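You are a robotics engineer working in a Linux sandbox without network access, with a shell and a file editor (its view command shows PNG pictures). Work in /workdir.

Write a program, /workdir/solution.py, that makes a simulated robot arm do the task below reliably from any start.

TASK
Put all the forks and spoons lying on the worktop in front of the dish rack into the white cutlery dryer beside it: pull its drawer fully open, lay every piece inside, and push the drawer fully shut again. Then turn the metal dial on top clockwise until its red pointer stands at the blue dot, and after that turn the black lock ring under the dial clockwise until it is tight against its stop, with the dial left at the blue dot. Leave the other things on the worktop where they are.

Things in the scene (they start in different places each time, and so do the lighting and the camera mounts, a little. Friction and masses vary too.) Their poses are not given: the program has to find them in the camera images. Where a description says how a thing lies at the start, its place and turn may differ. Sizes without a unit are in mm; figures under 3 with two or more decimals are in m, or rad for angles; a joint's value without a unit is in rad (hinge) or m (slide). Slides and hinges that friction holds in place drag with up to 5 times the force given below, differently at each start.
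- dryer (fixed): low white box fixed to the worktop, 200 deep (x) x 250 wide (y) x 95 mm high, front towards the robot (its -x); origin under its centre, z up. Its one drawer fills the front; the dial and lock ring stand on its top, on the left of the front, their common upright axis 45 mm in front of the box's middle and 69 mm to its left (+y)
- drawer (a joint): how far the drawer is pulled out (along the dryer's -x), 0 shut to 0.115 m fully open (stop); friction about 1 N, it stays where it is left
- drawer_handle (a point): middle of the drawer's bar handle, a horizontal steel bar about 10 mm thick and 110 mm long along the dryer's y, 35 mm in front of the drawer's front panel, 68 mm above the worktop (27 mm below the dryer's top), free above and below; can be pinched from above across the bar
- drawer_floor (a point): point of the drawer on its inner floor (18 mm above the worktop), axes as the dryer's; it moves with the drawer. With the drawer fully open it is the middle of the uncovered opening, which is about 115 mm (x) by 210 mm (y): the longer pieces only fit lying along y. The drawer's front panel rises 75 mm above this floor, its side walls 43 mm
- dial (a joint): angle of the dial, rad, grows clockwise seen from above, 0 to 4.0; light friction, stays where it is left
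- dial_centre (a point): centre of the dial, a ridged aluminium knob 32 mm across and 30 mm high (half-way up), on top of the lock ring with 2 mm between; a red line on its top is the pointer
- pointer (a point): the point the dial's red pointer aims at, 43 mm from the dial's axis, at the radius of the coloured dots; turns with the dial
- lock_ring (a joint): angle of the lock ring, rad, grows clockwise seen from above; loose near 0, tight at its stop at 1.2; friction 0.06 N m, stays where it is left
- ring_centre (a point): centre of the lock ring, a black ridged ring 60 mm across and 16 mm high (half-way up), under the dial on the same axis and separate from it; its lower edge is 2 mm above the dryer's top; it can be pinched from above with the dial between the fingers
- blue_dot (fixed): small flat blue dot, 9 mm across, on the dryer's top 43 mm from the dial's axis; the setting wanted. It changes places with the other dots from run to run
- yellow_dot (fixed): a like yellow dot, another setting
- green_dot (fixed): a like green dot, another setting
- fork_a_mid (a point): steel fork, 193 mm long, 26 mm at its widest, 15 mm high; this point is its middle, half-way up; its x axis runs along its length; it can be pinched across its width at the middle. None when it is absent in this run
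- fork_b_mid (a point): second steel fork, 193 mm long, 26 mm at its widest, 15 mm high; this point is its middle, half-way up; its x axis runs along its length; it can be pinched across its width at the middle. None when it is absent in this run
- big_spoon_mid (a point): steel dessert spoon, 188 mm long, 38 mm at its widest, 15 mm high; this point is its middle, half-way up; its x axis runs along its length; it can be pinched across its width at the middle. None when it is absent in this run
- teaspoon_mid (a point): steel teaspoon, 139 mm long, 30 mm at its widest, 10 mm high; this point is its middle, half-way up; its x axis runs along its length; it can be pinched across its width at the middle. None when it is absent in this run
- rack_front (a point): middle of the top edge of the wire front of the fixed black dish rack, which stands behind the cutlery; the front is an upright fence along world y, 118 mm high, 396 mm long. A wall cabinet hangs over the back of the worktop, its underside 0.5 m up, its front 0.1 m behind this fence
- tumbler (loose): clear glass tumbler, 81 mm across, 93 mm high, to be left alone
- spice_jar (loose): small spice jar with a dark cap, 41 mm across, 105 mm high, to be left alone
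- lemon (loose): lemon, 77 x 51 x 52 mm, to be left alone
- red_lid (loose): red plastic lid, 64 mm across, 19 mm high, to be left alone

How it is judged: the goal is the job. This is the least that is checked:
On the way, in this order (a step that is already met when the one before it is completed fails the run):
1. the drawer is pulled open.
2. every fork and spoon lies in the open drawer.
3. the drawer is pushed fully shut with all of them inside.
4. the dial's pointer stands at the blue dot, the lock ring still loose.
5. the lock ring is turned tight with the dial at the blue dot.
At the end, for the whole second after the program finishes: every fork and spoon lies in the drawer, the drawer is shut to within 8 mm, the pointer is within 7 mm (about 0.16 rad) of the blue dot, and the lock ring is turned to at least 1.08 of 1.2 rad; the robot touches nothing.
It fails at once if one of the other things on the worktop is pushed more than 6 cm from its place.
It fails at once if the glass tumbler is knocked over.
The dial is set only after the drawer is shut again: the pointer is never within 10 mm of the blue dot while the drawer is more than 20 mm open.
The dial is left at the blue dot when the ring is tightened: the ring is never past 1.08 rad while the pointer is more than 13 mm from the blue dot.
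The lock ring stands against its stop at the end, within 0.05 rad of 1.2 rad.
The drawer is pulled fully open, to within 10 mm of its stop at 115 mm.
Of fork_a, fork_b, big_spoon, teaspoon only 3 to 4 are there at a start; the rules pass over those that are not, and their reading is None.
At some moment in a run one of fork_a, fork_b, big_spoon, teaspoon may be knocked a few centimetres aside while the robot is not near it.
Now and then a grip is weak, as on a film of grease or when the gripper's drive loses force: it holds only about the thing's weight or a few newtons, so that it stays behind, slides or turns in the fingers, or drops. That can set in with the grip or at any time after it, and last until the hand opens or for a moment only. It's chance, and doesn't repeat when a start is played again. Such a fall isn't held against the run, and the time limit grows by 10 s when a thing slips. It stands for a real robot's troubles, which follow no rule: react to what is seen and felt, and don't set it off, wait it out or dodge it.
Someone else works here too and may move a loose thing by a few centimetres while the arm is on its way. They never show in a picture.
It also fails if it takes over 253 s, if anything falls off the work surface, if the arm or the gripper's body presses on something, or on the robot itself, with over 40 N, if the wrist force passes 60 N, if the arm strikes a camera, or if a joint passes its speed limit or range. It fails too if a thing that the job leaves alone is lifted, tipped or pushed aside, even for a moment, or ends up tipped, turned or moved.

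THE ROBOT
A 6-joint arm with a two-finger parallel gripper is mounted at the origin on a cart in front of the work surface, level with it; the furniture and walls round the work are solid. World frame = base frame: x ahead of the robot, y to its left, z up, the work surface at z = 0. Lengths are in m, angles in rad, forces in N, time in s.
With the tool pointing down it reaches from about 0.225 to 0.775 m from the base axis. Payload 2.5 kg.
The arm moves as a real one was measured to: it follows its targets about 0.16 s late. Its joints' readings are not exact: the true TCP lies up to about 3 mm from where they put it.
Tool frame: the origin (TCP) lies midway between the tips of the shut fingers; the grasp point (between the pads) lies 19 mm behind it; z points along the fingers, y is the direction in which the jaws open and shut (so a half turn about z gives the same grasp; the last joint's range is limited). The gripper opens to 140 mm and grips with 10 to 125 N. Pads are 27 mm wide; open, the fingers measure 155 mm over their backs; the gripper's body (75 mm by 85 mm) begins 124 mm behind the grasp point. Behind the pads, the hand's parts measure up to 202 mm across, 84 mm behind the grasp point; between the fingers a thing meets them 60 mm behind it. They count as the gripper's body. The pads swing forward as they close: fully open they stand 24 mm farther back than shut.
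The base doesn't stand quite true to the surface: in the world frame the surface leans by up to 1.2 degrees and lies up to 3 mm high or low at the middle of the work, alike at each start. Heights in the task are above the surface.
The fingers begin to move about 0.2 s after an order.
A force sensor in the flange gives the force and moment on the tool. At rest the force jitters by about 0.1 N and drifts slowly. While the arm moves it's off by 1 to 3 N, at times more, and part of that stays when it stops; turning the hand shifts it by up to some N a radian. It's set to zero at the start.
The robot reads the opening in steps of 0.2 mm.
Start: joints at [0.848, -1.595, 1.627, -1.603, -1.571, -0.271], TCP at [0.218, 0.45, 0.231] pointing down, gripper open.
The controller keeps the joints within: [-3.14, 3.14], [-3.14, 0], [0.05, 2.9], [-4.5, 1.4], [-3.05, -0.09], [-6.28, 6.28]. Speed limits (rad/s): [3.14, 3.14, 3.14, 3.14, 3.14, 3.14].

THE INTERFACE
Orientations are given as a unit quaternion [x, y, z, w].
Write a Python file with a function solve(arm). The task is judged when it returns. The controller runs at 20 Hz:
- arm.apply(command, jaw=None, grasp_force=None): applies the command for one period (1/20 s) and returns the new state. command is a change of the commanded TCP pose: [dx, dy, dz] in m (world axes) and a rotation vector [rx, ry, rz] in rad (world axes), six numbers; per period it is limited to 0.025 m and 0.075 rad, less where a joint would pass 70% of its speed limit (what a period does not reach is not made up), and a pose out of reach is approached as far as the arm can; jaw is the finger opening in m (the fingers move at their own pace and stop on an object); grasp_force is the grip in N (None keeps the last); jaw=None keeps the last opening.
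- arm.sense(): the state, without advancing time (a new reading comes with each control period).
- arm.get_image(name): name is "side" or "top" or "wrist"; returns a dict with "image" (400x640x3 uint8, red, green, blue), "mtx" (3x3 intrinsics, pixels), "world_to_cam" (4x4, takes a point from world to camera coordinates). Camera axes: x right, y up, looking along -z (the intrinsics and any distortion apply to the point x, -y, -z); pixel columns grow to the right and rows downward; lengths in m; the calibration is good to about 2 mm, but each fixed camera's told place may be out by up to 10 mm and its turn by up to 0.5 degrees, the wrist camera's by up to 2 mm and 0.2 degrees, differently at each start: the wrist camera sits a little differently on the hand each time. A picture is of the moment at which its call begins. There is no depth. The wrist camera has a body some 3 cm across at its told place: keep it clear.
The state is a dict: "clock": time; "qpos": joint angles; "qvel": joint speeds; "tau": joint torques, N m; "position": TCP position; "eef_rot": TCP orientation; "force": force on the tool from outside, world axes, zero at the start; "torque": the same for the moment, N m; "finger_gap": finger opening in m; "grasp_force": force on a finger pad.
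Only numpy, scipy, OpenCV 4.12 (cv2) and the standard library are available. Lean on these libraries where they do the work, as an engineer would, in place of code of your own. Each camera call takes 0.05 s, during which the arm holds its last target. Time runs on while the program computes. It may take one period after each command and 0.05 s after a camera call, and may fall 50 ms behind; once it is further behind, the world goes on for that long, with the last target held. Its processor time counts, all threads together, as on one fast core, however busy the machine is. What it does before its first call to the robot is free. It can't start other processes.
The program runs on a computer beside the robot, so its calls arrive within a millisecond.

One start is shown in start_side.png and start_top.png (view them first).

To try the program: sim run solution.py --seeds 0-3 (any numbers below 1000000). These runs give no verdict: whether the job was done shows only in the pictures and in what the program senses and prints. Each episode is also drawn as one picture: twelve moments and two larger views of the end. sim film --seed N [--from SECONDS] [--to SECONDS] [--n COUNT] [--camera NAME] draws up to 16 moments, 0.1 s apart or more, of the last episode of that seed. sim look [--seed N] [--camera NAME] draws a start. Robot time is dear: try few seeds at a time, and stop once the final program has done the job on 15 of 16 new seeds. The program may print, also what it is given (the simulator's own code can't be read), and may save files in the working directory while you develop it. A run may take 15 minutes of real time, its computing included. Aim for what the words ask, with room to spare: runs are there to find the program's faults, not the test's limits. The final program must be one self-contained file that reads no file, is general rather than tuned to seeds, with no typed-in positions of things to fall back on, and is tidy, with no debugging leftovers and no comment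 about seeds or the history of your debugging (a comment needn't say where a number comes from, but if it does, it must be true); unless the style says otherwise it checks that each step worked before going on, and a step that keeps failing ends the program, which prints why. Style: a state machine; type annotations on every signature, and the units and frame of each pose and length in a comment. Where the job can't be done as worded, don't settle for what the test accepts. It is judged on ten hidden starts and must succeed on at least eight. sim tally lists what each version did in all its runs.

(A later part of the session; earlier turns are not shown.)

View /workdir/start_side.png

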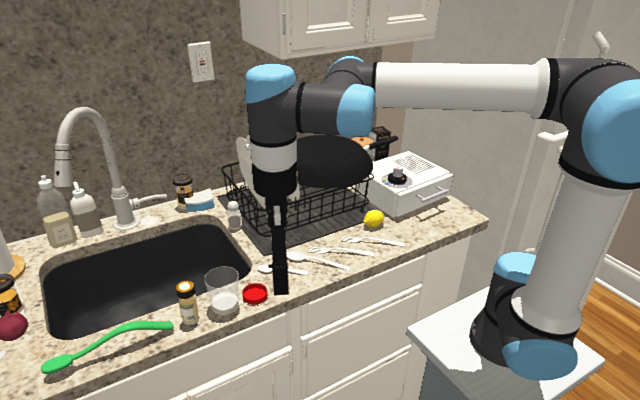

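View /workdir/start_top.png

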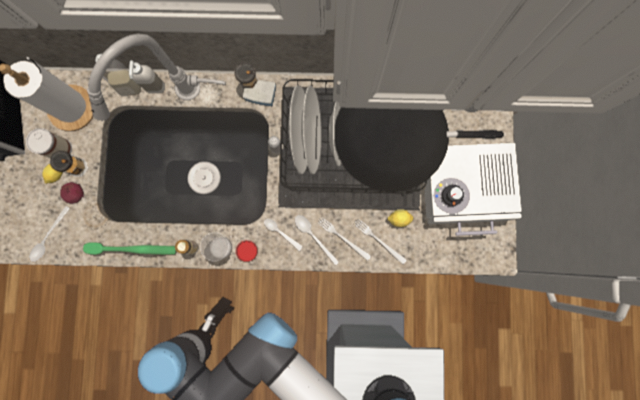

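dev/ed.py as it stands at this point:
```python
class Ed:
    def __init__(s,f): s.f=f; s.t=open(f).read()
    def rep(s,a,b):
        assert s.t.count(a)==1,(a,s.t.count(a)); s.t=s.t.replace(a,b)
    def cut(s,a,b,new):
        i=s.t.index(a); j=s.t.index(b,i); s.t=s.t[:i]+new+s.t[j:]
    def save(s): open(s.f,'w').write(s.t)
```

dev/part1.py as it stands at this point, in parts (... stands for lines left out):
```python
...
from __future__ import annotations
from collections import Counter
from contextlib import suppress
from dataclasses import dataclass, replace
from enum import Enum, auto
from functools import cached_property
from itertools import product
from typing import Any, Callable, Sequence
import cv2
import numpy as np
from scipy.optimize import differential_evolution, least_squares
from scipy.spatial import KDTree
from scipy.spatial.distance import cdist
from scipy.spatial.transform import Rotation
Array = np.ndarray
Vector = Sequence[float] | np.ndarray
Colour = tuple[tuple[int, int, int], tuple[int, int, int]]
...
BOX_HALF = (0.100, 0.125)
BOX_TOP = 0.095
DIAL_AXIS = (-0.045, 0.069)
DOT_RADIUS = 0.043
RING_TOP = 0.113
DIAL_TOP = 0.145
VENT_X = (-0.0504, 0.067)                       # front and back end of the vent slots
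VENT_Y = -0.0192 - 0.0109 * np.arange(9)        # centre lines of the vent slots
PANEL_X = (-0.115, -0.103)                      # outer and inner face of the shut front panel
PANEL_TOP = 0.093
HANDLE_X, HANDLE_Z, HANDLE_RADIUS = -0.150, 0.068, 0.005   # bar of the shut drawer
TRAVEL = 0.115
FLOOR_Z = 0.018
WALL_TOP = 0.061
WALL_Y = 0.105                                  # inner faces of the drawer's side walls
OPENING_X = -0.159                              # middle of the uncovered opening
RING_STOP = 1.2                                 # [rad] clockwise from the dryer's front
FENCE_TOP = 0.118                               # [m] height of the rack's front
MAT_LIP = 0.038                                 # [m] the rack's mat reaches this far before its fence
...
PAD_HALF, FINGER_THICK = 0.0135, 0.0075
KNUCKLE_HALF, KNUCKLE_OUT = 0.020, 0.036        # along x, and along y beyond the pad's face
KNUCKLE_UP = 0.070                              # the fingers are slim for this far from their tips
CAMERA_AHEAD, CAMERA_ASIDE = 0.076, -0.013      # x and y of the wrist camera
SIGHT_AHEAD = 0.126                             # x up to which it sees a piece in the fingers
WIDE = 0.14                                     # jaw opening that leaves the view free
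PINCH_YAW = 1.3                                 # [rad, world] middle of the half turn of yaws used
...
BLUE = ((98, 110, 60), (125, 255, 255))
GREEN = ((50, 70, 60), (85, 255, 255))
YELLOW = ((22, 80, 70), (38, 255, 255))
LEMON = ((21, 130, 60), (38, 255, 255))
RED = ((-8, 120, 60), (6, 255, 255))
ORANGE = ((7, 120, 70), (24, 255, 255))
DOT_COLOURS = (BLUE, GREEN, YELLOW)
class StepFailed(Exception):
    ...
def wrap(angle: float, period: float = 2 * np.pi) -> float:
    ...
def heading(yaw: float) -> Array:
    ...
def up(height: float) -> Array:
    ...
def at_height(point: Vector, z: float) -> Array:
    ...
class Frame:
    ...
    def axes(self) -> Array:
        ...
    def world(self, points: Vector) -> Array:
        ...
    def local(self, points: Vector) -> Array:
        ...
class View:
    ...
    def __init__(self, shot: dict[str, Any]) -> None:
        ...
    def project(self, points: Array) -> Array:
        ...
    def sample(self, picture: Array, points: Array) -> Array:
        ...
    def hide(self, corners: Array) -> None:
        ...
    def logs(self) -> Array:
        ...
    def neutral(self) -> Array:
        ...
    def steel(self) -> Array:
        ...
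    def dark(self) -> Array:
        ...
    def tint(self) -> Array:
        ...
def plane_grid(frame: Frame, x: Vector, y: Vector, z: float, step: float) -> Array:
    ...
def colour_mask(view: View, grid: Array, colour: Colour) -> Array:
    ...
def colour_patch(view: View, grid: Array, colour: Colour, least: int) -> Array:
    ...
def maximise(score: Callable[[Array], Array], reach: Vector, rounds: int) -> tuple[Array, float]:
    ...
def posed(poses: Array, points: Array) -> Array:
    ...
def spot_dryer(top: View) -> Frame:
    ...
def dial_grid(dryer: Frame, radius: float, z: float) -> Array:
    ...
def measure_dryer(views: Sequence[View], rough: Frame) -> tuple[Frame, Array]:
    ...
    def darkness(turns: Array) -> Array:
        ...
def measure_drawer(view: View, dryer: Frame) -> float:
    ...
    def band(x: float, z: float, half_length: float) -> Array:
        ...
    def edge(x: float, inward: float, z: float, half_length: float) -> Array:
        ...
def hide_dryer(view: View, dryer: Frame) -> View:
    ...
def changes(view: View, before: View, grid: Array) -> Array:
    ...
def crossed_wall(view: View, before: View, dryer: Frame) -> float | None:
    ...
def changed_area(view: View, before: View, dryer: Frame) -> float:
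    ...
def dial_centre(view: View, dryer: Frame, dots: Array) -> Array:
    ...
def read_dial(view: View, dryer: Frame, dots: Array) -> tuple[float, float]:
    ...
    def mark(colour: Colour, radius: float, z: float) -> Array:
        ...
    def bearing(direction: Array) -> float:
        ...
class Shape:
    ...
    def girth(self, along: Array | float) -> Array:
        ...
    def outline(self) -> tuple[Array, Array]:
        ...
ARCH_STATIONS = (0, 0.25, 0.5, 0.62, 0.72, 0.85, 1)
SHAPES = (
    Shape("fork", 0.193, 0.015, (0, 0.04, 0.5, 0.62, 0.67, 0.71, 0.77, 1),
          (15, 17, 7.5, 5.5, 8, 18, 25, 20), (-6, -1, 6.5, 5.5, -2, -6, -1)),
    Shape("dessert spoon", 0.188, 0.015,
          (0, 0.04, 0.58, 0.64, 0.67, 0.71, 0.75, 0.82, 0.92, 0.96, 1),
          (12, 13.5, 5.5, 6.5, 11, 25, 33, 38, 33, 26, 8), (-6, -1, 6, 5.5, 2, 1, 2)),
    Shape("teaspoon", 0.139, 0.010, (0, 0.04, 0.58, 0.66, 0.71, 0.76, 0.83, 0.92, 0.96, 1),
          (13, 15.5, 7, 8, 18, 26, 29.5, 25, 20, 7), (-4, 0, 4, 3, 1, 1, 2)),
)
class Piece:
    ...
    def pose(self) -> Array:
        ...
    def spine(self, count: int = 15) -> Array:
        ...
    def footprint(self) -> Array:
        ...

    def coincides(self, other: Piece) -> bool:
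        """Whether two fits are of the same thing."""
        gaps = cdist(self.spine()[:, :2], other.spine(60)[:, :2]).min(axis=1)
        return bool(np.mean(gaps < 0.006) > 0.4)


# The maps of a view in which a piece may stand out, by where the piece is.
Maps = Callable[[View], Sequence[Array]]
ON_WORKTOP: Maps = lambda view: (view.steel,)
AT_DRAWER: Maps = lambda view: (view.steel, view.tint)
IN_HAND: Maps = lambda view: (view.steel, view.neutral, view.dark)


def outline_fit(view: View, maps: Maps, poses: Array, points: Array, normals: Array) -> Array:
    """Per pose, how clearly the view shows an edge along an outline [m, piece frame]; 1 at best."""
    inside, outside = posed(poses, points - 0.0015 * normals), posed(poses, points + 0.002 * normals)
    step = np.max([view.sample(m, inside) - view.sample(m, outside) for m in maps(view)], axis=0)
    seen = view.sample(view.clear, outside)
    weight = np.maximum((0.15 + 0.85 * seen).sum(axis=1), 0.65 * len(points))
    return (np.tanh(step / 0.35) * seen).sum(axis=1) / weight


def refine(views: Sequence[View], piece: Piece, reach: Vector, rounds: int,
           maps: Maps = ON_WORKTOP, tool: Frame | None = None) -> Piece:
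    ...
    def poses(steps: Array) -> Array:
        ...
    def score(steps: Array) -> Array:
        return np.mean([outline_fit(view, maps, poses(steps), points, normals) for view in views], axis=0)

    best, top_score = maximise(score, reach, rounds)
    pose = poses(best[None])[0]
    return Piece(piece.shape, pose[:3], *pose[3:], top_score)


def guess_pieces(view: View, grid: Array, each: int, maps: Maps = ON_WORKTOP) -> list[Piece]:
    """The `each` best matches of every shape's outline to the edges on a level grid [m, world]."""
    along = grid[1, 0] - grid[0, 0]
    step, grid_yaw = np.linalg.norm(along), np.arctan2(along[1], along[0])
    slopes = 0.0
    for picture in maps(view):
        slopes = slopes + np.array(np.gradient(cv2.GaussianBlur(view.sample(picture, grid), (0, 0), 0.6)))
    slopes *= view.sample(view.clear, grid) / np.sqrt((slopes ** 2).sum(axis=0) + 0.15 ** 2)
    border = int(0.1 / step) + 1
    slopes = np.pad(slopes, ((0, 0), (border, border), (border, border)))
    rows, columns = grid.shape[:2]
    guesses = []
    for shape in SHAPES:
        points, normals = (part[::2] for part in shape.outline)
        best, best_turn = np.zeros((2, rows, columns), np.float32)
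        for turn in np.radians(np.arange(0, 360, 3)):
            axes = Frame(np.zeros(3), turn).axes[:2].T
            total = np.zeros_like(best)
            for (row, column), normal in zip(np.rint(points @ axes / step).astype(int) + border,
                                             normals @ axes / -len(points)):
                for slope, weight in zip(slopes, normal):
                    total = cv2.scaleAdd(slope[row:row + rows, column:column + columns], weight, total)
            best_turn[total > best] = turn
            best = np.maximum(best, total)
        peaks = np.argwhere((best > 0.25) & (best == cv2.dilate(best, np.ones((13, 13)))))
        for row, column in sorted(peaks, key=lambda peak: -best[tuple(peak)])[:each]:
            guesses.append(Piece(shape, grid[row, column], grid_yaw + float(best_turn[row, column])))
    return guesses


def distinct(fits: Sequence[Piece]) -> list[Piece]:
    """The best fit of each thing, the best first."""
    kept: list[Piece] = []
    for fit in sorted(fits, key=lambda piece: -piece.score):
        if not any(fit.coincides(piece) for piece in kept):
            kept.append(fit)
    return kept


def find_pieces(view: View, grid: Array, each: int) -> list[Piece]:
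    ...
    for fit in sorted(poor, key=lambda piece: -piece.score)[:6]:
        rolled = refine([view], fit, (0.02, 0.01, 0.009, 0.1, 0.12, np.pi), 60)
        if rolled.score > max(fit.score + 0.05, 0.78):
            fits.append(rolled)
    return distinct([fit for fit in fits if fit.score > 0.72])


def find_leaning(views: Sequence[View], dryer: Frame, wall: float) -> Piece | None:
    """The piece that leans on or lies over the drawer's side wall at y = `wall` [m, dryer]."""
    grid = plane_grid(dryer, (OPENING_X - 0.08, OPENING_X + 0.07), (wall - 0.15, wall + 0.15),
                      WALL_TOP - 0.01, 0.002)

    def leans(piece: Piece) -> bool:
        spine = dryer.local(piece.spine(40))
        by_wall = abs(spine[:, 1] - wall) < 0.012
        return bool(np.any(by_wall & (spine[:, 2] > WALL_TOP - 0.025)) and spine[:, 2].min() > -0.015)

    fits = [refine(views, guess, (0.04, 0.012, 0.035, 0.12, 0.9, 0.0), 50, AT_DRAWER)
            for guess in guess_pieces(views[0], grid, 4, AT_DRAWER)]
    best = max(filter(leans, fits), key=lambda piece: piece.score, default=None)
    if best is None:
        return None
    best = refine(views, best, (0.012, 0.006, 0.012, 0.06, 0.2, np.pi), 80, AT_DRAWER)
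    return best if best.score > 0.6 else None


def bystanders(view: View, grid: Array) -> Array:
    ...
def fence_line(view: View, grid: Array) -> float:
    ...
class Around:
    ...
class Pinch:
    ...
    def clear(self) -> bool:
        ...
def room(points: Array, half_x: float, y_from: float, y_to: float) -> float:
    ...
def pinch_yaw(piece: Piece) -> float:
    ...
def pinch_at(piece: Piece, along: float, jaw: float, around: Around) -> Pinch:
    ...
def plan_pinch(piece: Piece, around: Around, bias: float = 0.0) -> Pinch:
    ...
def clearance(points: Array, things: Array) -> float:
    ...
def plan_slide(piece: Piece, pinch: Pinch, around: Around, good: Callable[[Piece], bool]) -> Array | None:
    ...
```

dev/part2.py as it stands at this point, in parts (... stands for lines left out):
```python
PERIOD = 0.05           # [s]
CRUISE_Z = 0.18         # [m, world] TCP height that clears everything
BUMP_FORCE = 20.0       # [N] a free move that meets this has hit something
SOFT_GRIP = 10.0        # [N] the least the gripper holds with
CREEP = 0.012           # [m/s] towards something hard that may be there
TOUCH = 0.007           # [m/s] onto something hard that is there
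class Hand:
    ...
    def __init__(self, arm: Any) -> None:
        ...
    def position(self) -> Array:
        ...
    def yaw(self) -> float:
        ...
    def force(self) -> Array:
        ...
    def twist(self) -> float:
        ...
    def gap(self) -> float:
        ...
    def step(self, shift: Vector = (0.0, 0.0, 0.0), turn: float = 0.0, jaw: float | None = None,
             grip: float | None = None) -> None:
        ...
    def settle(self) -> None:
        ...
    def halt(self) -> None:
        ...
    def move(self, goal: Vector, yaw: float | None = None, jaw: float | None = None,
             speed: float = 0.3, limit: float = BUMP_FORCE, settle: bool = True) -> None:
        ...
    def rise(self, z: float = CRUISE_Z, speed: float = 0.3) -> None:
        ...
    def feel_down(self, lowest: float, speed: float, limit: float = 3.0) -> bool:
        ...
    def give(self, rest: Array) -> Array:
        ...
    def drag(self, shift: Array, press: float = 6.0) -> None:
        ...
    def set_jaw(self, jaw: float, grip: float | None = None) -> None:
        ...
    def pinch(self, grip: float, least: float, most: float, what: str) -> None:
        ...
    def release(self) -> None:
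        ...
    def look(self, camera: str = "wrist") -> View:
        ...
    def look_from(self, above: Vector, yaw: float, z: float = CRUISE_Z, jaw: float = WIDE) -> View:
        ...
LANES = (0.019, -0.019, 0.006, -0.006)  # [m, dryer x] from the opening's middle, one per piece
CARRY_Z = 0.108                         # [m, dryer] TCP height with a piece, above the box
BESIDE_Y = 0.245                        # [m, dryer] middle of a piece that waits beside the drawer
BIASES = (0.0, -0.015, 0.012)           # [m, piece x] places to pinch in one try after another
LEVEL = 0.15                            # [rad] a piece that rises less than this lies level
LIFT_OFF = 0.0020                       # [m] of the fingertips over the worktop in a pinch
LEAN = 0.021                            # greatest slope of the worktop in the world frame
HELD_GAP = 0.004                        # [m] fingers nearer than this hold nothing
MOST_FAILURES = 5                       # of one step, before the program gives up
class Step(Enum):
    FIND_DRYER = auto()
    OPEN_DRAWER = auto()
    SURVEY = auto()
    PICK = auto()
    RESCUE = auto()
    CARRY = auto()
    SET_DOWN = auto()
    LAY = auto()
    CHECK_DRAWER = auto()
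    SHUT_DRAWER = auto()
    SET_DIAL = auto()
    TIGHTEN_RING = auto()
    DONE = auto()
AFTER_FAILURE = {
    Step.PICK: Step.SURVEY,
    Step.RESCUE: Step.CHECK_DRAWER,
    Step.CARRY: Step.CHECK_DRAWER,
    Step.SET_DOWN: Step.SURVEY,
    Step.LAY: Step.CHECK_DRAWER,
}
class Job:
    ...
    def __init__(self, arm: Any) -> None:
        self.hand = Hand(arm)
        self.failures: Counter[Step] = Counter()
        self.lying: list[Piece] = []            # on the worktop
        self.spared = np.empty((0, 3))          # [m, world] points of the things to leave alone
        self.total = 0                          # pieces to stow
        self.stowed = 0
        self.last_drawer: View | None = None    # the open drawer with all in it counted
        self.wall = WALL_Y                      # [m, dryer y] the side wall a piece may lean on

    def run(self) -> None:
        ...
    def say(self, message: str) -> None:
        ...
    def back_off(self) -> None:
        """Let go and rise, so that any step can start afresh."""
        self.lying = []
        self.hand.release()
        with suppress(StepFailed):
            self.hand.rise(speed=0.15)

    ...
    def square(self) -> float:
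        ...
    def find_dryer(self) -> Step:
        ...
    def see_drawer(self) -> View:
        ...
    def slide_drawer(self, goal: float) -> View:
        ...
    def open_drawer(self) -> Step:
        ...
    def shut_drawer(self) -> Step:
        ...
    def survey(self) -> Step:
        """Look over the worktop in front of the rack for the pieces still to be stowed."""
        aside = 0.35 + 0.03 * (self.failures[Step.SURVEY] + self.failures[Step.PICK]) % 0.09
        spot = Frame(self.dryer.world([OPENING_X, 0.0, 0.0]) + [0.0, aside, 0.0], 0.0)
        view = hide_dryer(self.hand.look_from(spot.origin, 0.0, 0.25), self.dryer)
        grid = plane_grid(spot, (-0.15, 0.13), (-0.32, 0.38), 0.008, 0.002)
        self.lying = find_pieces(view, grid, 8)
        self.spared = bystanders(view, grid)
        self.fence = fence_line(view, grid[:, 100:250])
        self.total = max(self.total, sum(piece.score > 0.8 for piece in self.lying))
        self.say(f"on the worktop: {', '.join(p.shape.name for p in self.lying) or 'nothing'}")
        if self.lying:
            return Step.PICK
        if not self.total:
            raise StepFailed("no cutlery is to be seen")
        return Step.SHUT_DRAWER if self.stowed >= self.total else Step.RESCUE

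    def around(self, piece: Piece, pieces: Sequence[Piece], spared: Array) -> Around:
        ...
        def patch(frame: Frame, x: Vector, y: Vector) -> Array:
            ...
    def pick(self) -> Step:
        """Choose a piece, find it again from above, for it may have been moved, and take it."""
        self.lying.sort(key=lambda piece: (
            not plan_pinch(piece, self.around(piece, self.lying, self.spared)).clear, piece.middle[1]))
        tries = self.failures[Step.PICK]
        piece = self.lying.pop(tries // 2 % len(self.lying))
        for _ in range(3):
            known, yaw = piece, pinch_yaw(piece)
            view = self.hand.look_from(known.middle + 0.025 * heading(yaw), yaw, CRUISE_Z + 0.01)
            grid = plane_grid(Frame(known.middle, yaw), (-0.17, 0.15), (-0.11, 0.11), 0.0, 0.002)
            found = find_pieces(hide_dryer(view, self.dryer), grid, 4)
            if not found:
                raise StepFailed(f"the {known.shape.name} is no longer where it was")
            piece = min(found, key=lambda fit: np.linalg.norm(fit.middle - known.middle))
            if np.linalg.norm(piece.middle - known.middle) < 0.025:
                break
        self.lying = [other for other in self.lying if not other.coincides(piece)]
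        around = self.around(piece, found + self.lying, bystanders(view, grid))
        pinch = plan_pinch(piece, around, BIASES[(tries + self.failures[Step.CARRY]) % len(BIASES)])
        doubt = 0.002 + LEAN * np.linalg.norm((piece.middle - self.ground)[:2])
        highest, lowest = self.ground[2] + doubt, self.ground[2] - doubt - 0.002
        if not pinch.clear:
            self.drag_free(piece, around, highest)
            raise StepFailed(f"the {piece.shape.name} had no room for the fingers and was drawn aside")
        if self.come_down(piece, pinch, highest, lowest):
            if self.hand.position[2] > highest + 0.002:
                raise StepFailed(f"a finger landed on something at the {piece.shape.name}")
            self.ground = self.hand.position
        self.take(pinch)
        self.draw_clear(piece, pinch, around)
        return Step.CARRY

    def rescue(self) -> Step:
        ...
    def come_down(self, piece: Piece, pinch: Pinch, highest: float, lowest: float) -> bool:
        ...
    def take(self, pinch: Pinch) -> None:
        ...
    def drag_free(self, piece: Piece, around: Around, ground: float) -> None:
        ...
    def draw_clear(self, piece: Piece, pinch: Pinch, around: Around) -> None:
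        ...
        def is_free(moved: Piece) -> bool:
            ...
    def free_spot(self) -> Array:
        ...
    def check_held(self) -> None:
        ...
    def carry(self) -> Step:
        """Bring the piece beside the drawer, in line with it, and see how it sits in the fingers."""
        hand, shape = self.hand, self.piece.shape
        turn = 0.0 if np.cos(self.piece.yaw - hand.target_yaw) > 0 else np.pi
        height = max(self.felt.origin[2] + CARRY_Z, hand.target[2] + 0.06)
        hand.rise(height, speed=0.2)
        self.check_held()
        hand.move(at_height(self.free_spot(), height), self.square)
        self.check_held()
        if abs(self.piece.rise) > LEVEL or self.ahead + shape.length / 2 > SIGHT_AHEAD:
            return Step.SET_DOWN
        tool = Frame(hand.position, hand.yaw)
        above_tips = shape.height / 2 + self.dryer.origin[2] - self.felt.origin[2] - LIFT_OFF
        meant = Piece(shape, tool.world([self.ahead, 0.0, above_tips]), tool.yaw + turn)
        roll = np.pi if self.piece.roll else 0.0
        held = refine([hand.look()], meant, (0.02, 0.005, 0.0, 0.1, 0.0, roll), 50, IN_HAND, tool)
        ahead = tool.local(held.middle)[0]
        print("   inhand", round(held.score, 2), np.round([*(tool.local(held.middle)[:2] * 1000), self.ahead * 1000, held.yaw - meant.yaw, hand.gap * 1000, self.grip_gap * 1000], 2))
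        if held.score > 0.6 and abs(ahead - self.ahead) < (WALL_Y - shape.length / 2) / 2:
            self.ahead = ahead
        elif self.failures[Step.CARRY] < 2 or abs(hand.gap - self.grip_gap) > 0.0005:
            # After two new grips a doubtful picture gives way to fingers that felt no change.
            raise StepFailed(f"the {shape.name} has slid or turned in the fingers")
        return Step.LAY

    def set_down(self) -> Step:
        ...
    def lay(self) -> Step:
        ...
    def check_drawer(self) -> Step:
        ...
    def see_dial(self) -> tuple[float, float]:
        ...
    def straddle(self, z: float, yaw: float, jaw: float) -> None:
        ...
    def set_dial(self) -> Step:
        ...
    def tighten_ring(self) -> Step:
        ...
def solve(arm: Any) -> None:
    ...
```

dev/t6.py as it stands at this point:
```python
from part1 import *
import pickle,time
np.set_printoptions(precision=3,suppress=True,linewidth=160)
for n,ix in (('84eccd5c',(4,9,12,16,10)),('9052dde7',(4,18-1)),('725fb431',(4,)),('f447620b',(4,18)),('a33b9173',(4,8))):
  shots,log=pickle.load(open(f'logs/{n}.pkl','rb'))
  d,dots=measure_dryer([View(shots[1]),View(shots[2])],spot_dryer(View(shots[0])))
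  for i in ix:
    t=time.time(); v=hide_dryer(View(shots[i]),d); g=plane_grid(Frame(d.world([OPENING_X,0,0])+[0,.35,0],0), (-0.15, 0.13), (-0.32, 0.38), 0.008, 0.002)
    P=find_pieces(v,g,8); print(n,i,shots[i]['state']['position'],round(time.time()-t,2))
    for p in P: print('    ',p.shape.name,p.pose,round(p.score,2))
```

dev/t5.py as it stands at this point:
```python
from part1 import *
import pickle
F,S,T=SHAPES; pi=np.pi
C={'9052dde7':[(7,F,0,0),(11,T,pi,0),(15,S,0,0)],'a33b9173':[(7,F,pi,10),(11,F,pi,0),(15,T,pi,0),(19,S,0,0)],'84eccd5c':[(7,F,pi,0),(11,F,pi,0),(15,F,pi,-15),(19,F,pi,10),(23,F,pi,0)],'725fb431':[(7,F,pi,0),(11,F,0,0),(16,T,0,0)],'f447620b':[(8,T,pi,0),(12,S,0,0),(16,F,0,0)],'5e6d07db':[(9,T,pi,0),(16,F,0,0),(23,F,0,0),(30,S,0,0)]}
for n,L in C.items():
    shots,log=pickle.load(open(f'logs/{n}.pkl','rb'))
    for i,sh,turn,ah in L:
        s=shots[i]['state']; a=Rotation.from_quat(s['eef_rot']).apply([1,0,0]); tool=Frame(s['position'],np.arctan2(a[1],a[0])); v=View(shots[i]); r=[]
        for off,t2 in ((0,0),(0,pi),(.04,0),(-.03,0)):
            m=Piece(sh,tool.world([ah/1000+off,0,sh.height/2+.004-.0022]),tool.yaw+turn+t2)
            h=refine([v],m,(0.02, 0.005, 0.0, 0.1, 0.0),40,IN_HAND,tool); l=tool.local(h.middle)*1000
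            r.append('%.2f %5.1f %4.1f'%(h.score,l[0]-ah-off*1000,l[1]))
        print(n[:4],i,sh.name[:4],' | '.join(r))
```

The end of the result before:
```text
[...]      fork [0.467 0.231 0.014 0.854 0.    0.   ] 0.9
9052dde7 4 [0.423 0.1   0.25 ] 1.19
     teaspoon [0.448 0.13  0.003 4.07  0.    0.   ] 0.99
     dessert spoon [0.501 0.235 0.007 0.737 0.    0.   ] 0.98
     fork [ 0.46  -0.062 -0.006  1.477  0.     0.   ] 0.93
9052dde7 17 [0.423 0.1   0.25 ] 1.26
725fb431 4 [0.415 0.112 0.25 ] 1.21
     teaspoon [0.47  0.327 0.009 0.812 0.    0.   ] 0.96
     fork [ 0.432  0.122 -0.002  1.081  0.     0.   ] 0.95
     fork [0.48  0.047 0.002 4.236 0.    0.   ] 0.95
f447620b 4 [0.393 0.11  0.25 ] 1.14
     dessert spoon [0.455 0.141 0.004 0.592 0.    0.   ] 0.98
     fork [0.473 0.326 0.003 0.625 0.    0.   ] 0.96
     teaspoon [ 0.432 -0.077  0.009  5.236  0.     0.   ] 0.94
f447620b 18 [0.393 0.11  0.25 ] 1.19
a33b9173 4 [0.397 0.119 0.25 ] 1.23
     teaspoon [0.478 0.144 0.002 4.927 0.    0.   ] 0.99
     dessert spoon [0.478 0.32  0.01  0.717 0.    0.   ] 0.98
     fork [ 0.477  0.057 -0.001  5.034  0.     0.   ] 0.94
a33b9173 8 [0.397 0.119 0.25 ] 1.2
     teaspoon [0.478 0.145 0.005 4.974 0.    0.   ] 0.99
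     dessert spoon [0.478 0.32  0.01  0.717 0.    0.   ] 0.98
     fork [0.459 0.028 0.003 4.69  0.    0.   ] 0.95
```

```bash
cd /workdir/dev; cat > t7.py <<'E'
from part1 import *
import pickle,time
np.set_printoptions(precision=3,suppress=True,linewidth=160)
shots,log=pickle.load(open(f'logs/84eccd5c.pkl','rb')); out=[]
V=[View(shots[i]) for i in (9,12,10)]
for v in V:
    p=max((refine([v],Piece(SHAPES[0],np.array([.473,.03,.008]),4.69,0,r),(.015,.01,.01,.1,.15,.8),100) for r in (-2.4,-1,1,2.4)),key=lambda p:p.score); print(p.pose,p.score)
    fr=Frame(p.middle,p.yaw); g=plane_grid(fr,(-.11,.11),(-.025,.025),0,.0002); im=v.sample(v.image,g).transpose(1,0,2)[...,::-1].copy()
    st=v.sample(v.steel,g).T; st=cv2.cvtColor(np.clip((st-3.5)*110,0,255).astype(np.uint8),cv2.COLOR_GRAY2BGR)
    for q in fr.local(posed(p.pose[None],p.shape.outline[0])[0]): cv2.circle(im,(int((q[0]+.11)*5000),int((q[1]+.025)*5000)),2,(0,0,255),-1)
    out.append(np.hstack([im,st])[:, ::1])
cv2.imwrite('m.png',cv2.resize(np.vstack(out),None,fx=.85,fy=.85))
E
python3 t7.py
```

View /workdir/dev/m.png

```text
[ 0.471  0.027 -0.     4.666 -0.061 -1.01 ] 0.8524805903434753
[ 0.471  0.027  0.002  4.653 -0.146 -1.01 ] 0.8539191484451294
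[ 0.471  0.025 -0.002  4.659 -0.108 -0.889] 0.7840423583984375
```

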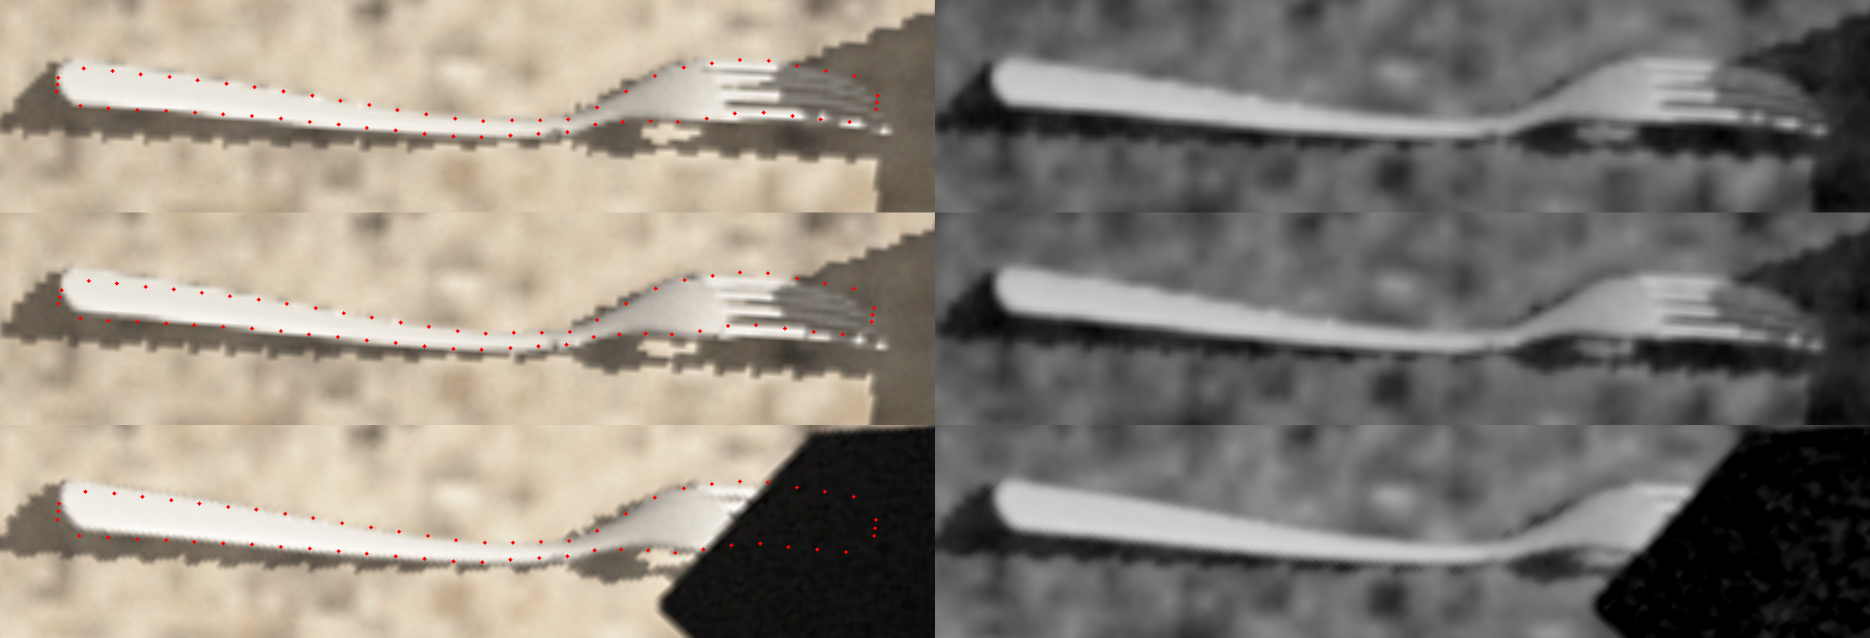

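```bash
cd /workdir/dev; python3 - <<'E'
from ed import Ed
e=Ed('part1.py')
e.rep('''    inside, outside = posed(poses, points - 0.0015 * normals), posed(poses, points + 0.002 * normals)
''','''    edge = posed(poses, points)
    outward = level_normals(poses, normals)
    inside, outside = edge - 0.0015 * outward, edge + 0.002 * outward
''')
e.rep("def outline_fit",'''def level_normals(poses: Array, normals: Array) -> Array:
    """An outline's normals [piece frame] in the world, per pose, laid level at their own length."""
    turned = (posed(poses, normals) - poses[:, None, :3]) * [1.0, 1.0, 0.0]
    lengths = np.linalg.norm(turned, axis=2, keepdims=True) + 1e-9
    return turned * np.linalg.norm(normals, axis=1, keepdims=True) / lengths


def outline_fit''')
e.rep('''each: int, maps: Maps = ON_WORKTOP) -> list[Piece]:
    """The `each` best matches of every shape's outline to the edges on a level grid [m, world]."""''','''each: int, rolls: Sequence[float],
                 maps: Maps = ON_WORKTOP) -> list[Piece]:
    """The `each` best matches, per shape and roll [rad], to the edges on a level grid [m, world]."""''')
e.rep('''    for shape in SHAPES:
        points, normals = (part[::2] for part in shape.outline)
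''','''    for shape, roll in product(SHAPES, rolls):
        rolled = np.array([[0.0, 0.0, 0.0, 0.0, 0.0, roll]])
        points = posed(rolled, shape.outline[0][::2])[0]
        normals = level_normals(rolled, shape.outline[1][::2])[0]
''')
e.rep("            guesses.append(Piece(shape, grid[row, column], grid_yaw + float(best_turn[row, column])))","            yaw = grid_yaw + float(best_turn[row, column])\n            guesses.append(Piece(shape, grid[row, column], yaw, roll=roll))")
e.cut('def distinct','def find_leaning','''def find_pieces(view: View, grid: Array, each: int, rolls: Sequence[float]) -> list[Piece]:
    """The pieces that lie on a level grid [m, world] at about one of the `rolls` [rad]."""
    found: list[Piece] = []
    guesses = guess_pieces(view, grid, each, rolls)
    for upright in (True, False):
        sure = [piece for piece in found if piece.score > 0.86]
        found += [refine([view], guess, (0.008, 0.006, 0.009, 0.06, 0.0, 0.0 if upright else 0.5),
                         20 if upright else 30)
                  for guess in guesses
                  if (guess.roll == 0.0) == upright and not any(map(guess.coincides, sure))]
    kept: list[Piece] = []
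    for fit in sorted(found, key=lambda piece: -piece.score):
        if fit.score > (0.78 if fit.roll else 0.72) and not any(map(fit.coincides, kept)):
            kept.append(fit)
    return kept


''')
e.rep("guess_pieces(views[0], grid, 4, AT_DRAWER)","guess_pieces(views[0], grid, 3, TUMBLED, AT_DRAWER)")
e.rep("(0.04, 0.012, 0.035, 0.12, 0.9, 0.0), 50,","(0.04, 0.012, 0.035, 0.12, 0.9, 0.0), 40,")
e.rep("(0.012, 0.006, 0.012, 0.06, 0.2, np.pi), 80,","(0.012, 0.006, 0.012, 0.06, 0.2, 0.6), 60,")
e.rep("# The maps of a view","UPRIGHT, TUMBLED = (0.0,), (0.0, 1.0, -1.0)     # [rad] rolls to look for\n\n# The maps of a view")
e.save()
e=Ed('part2.py')
e.rep("find_pieces(view, grid, 8)","find_pieces(view, grid, 7, self.rolls)")
e.rep("self.dryer), grid, 4)","self.dryer), grid, 4, TUMBLED if known.roll else UPRIGHT)")
e.rep("        self.total = 0 ","        self.rolls = UPRIGHT                    # until a piece may have been dropped\n        self.total = 0 ")
e.rep("        self.lying = []\n","        self.lying, self.rolls = [], TUMBLED\n")
e.rep("roll = np.pi if self.piece.roll else 0.0","roll = 1.5 if self.piece.roll else 0.0")
e.save()
E
sed -i 's/find_pieces(v,g,8)/find_pieces(v,g,7,TUMBLED)/' t6.py; python3 t6.py; python3 t5.py 2>&1 | tail -1; sed -i 's/0.1, 0.0),40/0.1, 0.0,0),40/' t5.py;  python3 t5.py | cut -c1-30
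```

```text
84eccd5c 4 [0.428 0.098 0.25 ] 1.45
     dessert spoon [0.454 0.322 0.009 0.949 0.    0.   ] 0.98
     fork [0.44  0.026 0.002 4.342 0.    0.   ] 0.94
     teaspoon [0.458 0.182 0.003 3.826 0.    0.   ] 0.91
     fork [0.468 0.232 0.008 0.844 0.    0.   ] 0.89
84eccd5c 9 [0.428 0.098 0.25 ] 2.12
     dessert spoon [0.454 0.321 0.01  0.947 0.    0.   ] 0.98
     fork [ 0.471  0.028 -0.002  4.674  0.    -1.08 ] 0.92
     teaspoon [0.458 0.182 0.003 3.827 0.    0.   ] 0.92
     fork [0.468 0.232 0.008 0.844 0.    0.   ] 0.88
84eccd5c 12 [0.428 0.128 0.25 ] 2.12
     dessert spoon [0.453 0.321 0.012 0.949 0.    0.   ] 0.98
     fork [ 0.471  0.027 -0.001  4.68   0.    -1.082] 0.91
     teaspoon [0.458 0.182 0.003 3.829 0.    0.   ] 0.9
     fork [0.467 0.232 0.009 0.849 0.    0.   ] 0.88
84eccd5c 16 [0.426 0.14  0.19 ] 2.12
     dessert spoon [0.453 0.321 0.01  0.949 0.    0.   ] 0.93
     teaspoon [0.457 0.181 0.001 3.832 0.    0.   ] 0.93
     fork [0.467 0.232 0.013 0.854 0.    0.   ] 0.9
     fork [ 0.471  0.024 -0.004  4.673  0.    -0.811] 0.78
84eccd5c 10 [0.427 0.14  0.19 ] 2.07
     teaspoon [0.457 0.181 0.002 3.826 0.    0.   ] 0.94
     dessert spoon [0.453 0.321 0.013 0.951 0.    0.   ] 0.93
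     fork [0.467 0.231 0.014 0.854 0.    0.   ] 0.9
     fork [ 0.471  0.025 -0.004  4.676  0.    -0.966] 0.8
9052dde7 4 [0.423 0.1   0.25 ] 1.86
     teaspoon [0.448 0.13  0.003 4.07  0.    0.   ] 0.99
     dessert spoon [0.501 0.235 0.007 0.737 0.    0.   ] 0.98
     fork [ 0.46  -0.062 -0.006  1.477  0.     0.   ] 0.93
9052dde7 17 [0.423 0.1   0.25 ] 3.13
725fb431 4 [0.415 0.112 0.25 ] 1.44
     teaspoon [0.47  0.327 0.009 0.812 0.    0.   ] 0.96
     fork [ 0.432  0.122 -0.002  1.081  0.     0.   ] 0.95
     fork [0.48  0.047 0.002 4.236 0.    0.   ] 0.95
f447620b 4 [0.393 0.11  0.25 ] 1.71
     dessert spoon [0.455 0.141 0.004 0.592 0.    0.   ] 0.98
     fork [0.473 0.326 0.003 0.625 0.    0.   ] 0.96
     teaspoon [ 0.432 -0.077  0.009  5.236  0.     0.   ] 0.94
f447620b 18 [0.393 0.11  0.25 ] 3.15
a33b9173 4 [0.397 0.119 0.25 ] 1.92
     teaspoon [0.478 0.144 0.002 4.927 0.    0.   ] 0.99
     dessert spoon [0.478 0.32  0.01  0.717 0.    0.   ] 0.98
     fork [ 0.477  0.057 -0.001  5.034  0.     0.   ] 0.94
a33b9173 8 [0.397 0.119 0.25 ] 1.87
     teaspoon [0.478 0.145 0.005 4.974 0.    0.   ] 0.99
     dessert spoon [0.478 0.32  0.01  0.717 0.    0.   ] 0.98
     fork [0.459 0.028 0.003 4.69  0.    0.   ] 0.95
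RuntimeError: The map-like callable must be of the form f(func, iterable), returning a sequence of numbers the same length as 'iterable'
9052 7 fork 0.82  -1.7  1.6 | 
9052 11 teas 0.91  -0.7  1.4 |
9052 15 dess 0.88  -1.4  1.4 |
a33b 7 fork 0.79   0.2  0.3 | 
a33b 11 fork 0.80  -0.1  0.1 |
a33b 15 teas 0.92  -0.4 -0.1 |
a33b 19 dess 0.88  -0.9 -0.1 |
84ec 7 fork 0.81  -0.4 -0.5 | 
84ec 11 fork 0.66   5.5  5.0 |
84ec 15 fork 0.53  18.2  1.0 |
84ec 19 fork 0.51  -7.2  5.0 |
84ec 23 fork 0.65   9.4  5.0 |
725f 7 fork 0.91  -1.2 -1.2 | 
725f 11 fork 0.73   1.4  0.6 |
725f 16 teas 0.88   1.6 -1.3 |
f447 8 teas 0.96   1.8 -0.6 | 
f447 12 dess 0.88  -1.0 -0.9 |
f447 16 fork 0.77   0.7 -0.6 |
5e6d 9 teas 0.71 -15.8  2.0 | 
5e6d 16 fork 0.88  -1.1  0.3 |
5e6d 23 fork 0.83   0.6  0.3 |
5e6d 30 dess 0.91  -1.1  2.1 |
```

```bash
cd /workdir/dev; cat > mk.sh <<'E'
#!/bin/sh
cd /workdir/dev; (cat part1.py part2.py; echo "INJ=$1"; cat wrap.py) > $2; python3 -m pyflakes $2 | grep -v "'os'"
E
chmod +x mk.sh; ./mk.sh "[-0.03,-0.10]" inj1.py; cd ..; sim run dev/inj1.py --seeds 20,13
```

```text
seed 20: ran (188.27 s, 16.27 s of it while the program computed)
  peaks (forces smoothed over 0.04 s; joint_speed as a share of its limit): {'wrist_N': 18.96, 'joint_speed': 0.56}; upsets: ['fork_a was moved 26 mm at 2.1 s']
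  printed:
       9.4 s  dryer at [ 0.664 -0.241 -0.007], yaw -0.012
      18.9 s  drawer 115 mm out
      21.2 s  on the worktop: dessert spoon, fork, teaspoon, fork
       near fork 0.93 [-0.1  0.3  0. ] [4.35 0.   0.  ] pinch [-0.  32.8 76.  49.5]
       touch [ 0.4417  0.0247 -0.0042]
       inhand 0.81 [-0.29 -0.58 -0.    0.01 19.89 19.89]
       INJECT drop -0.03 32.9583
      34.1 s  LAY failed: the fork slipped out of the fingers
       changed 0 0.1150000000000001
      38.6 s  on the worktop: dessert spoon, fork, teaspoon, fork
       near fork 0.89 [1.1 1.9 0. ] [4.64 0.   0.  ] pinch [-0.  32.8 92.6 29.6]
       touch [ 0.452   0.0263 -0.0044]
       inhand 0.81 [-0.22  1.46 -0.   -0.02 20.79 20.79]
       INJECT drop -0.1 50.9667
      51.9 s  LAY failed: the fork slipped out of the fingers
       changed 3035 0.1150000000000001
      54.0 s  1 of 4 pieces lie in the drawer
      56.4 s  on the worktop: dessert spoon, teaspoon, fork
       near teaspoon 0.96 [0.5 0.3 0. ] [3.82 0.   0.  ] pinch [ 7.  0.  0. 71.]
      67.8 s  PICK failed: the teaspoon had no room for the fingers and was drawn aside
      71.3 s  on the worktop: dessert spoon, teaspoon, fork
       near teaspoon 0.96 [0.3 0.3 0. ] [3.83 0.   0.  ] pinch [-16.7  33.2   7.3  45.3]
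       touch [ 0.4763  0.1736 -0.0035]
       inhand 0.81 [-15.94   1.62 -16.68  -0.04  20.34  20.34]
       lay [-0.   0.   7.7] 20.3
       changed 5525 0.1150000000000001
      90.7 s  2 of 4 pieces lie in the drawer
       near fork 0.77 [-0.6 -0.1  0. ] [0.86 0.   0.  ] pinch [ 0.  32.8 27.7 49.4]
       touch [ 0.4659  0.2311 -0.0031]
       inhand 0.74 [ 6.67  0.74  0.   -0.01 19.89 19.89]
     101.8 s  CARRY failed: the fork has slid or turned in the fingers
     110.5 s  on the worktop: dessert spoon, fork
       near fork 0.84 [-1.   0.4  0. ] [1.55 0.   0.  ] pinch [17.4 31.8 84.5 47.6]
       touch [ 0.4886  0.1394 -0.0039]
       inhand 0.78 [17.38  0.57 17.37 -0.   18.98 18.98]
       lay [ 0.4 -0.3 16.7] 19.0
       changed 9118 0.1150000000000001
     130.3 s  3 of 4 pieces lie in the drawer
       near dessert spoon 0.91 [-1.  -0.1  0. ] [0.96 0.   0.  ] pinch [  0.   40.2 298.2  28.1]
       touch [ 0.4507  0.3209 -0.0028]
       inhand 0.83 [-0.62  0.13  0.   -0.   26.67 26.67]
       lay [ 0.4 -0.2 16.6] 26.7
       changed 8528 0.1150000000000001
     149.4 s  4 of 4 pieces lie in the drawer
     151.8 s  on the worktop: nothing
     165.6 s  drawer 0 mm out
     166.7 s  pointer 0.99 rad before the blue dot, ring at 0.11 rad
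     175.6 s  pointer 0.00 rad before the blue dot, ring at 0.11 rad
     175.7 s  pointer 0.01 rad before the blue dot, ring at 0.11 rad
     186.8 s  pointer 0.01 rad before the blue dot, ring at 1.19 rad
     186.8 s  done: 4 pieces in the shut drawer, dial at blue, ring tight
    LOG 84eccd5c end 186.85
seed 13: ran (165.15 s, 15.05 s of it while the program computed)
  peaks (forces smoothed over 0.04 s; joint_speed as a share of its limit): {'wrist_N': 21.46, 'joint_speed': 0.57}; upsets: ['fork_a was moved 32 mm at 1.9 s', 'fork_a knocked at 45.0 s']
  printed:
       9.4 s  dryer at [ 0.643 -0.241 -0.007], yaw -0.056
      19.0 s  drawer 114 mm out
      21.4 s  on the worktop: dessert spoon, fork, teaspoon, fork
       near teaspoon 0.92 [-0.7  2.   0. ] [1.72 0.   0.  ] pinch [-8.3 36.4 24.   8. ]
       touch [ 0.4617 -0.0692 -0.0054]
       inhand 0.93 [-8.85 -0.58 -8.34 -0.01 23.28 23.28]
       INJECT drop -0.03 35.2833
      36.3 s  LAY failed: the teaspoon slipped out of the fingers
       changed 2286 0.1140000000000001
      38.5 s  1 of 4 pieces lie in the drawer
      40.9 s  on the worktop: dessert spoon, fork, fork
       near fork 0.18 [ 2.9 -5.1  0. ] [4.13 0.   0.  ] pinch [-0.  32.8  6.2 66.5]
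      46.5 s  PICK failed: the fork is not between the fingers
      50.0 s  on the worktop: dessert spoon, fork, fork
       near fork 0.92 [-0.2  0.1  0. ] [4.1 0.  0. ] pinch [52.1 35.   5.9 78.8]
       touch [ 0.4247  0.0658 -0.0039]
      70.8 s  on the worktop: dessert spoon, fork, fork
       near fork 0.97 [-0.   1.3  0. ] [4.67 0.   0.  ] pinch [-17.4  31.8  43.   13. ]
       touch [ 0.4795  0.0308 -0.0045]
       inhand 0.95 [-17.65  -1.62 -17.37   0.    18.76  18.76]
       INJECT drop -0.1 83.7167
      84.5 s  LAY failed: the fork slipped out of the fingers
       changed 5336 0.1140000000000001
      86.7 s  2 of 4 pieces lie in the drawer
      89.1 s  on the worktop: dessert spoon, fork
       near fork 0.91 [-0.6  0.2  0. ] [4.21 0.   0.  ] pinch [-0.  32.8 56.3 49.6]
       touch [ 0.4662  0.1815 -0.0034]
       inhand 0.92 [-0.2  -1.98 -0.    0.02 19.66 19.66]
       lay [ 0.5 -0.2 14.3] 19.7
       changed 4796 0.1140000000000001
     108.5 s  3 of 4 pieces lie in the drawer
       near dessert spoon 0.91 [-1.7  0.1  0. ] [0.59 0.   0.  ] pinch [  0.   40.2 312.6  44.7]
       touch [ 0.4718  0.324  -0.0029]
       inhand 0.88 [-0.46 -0.85  0.   -0.   26.67 26.67]
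       lay [ 0.4 -0.3 15.4] 26.7
       changed 3033 0.1140000000000001
     127.5 s  4 of 4 pieces lie in the drawer
     129.8 s  on the worktop: nothing
     143.1 s  drawer -0 mm out
     144.2 s  pointer 0.50 rad before the blue dot, ring at 0.03 rad
     152.0 s  pointer 0.01 rad before the blue dot, ring at 0.04 rad
     152.1 s  pointer -0.01 rad before the blue dot, ring at 0.04 rad
     163.7 s  pointer 0.01 rad before the blue dot, ring at 1.21 rad
     163.7 s  done: 4 pieces in the shut drawer, dial at blue, ring tight
    LOG 7e73f14c end 163.7417
seed 13 drawn, picture: /workdir/pics/film_18_13.png
seed 20 drawn, picture: /workdir/pics/film_18_20.png
2 run
```

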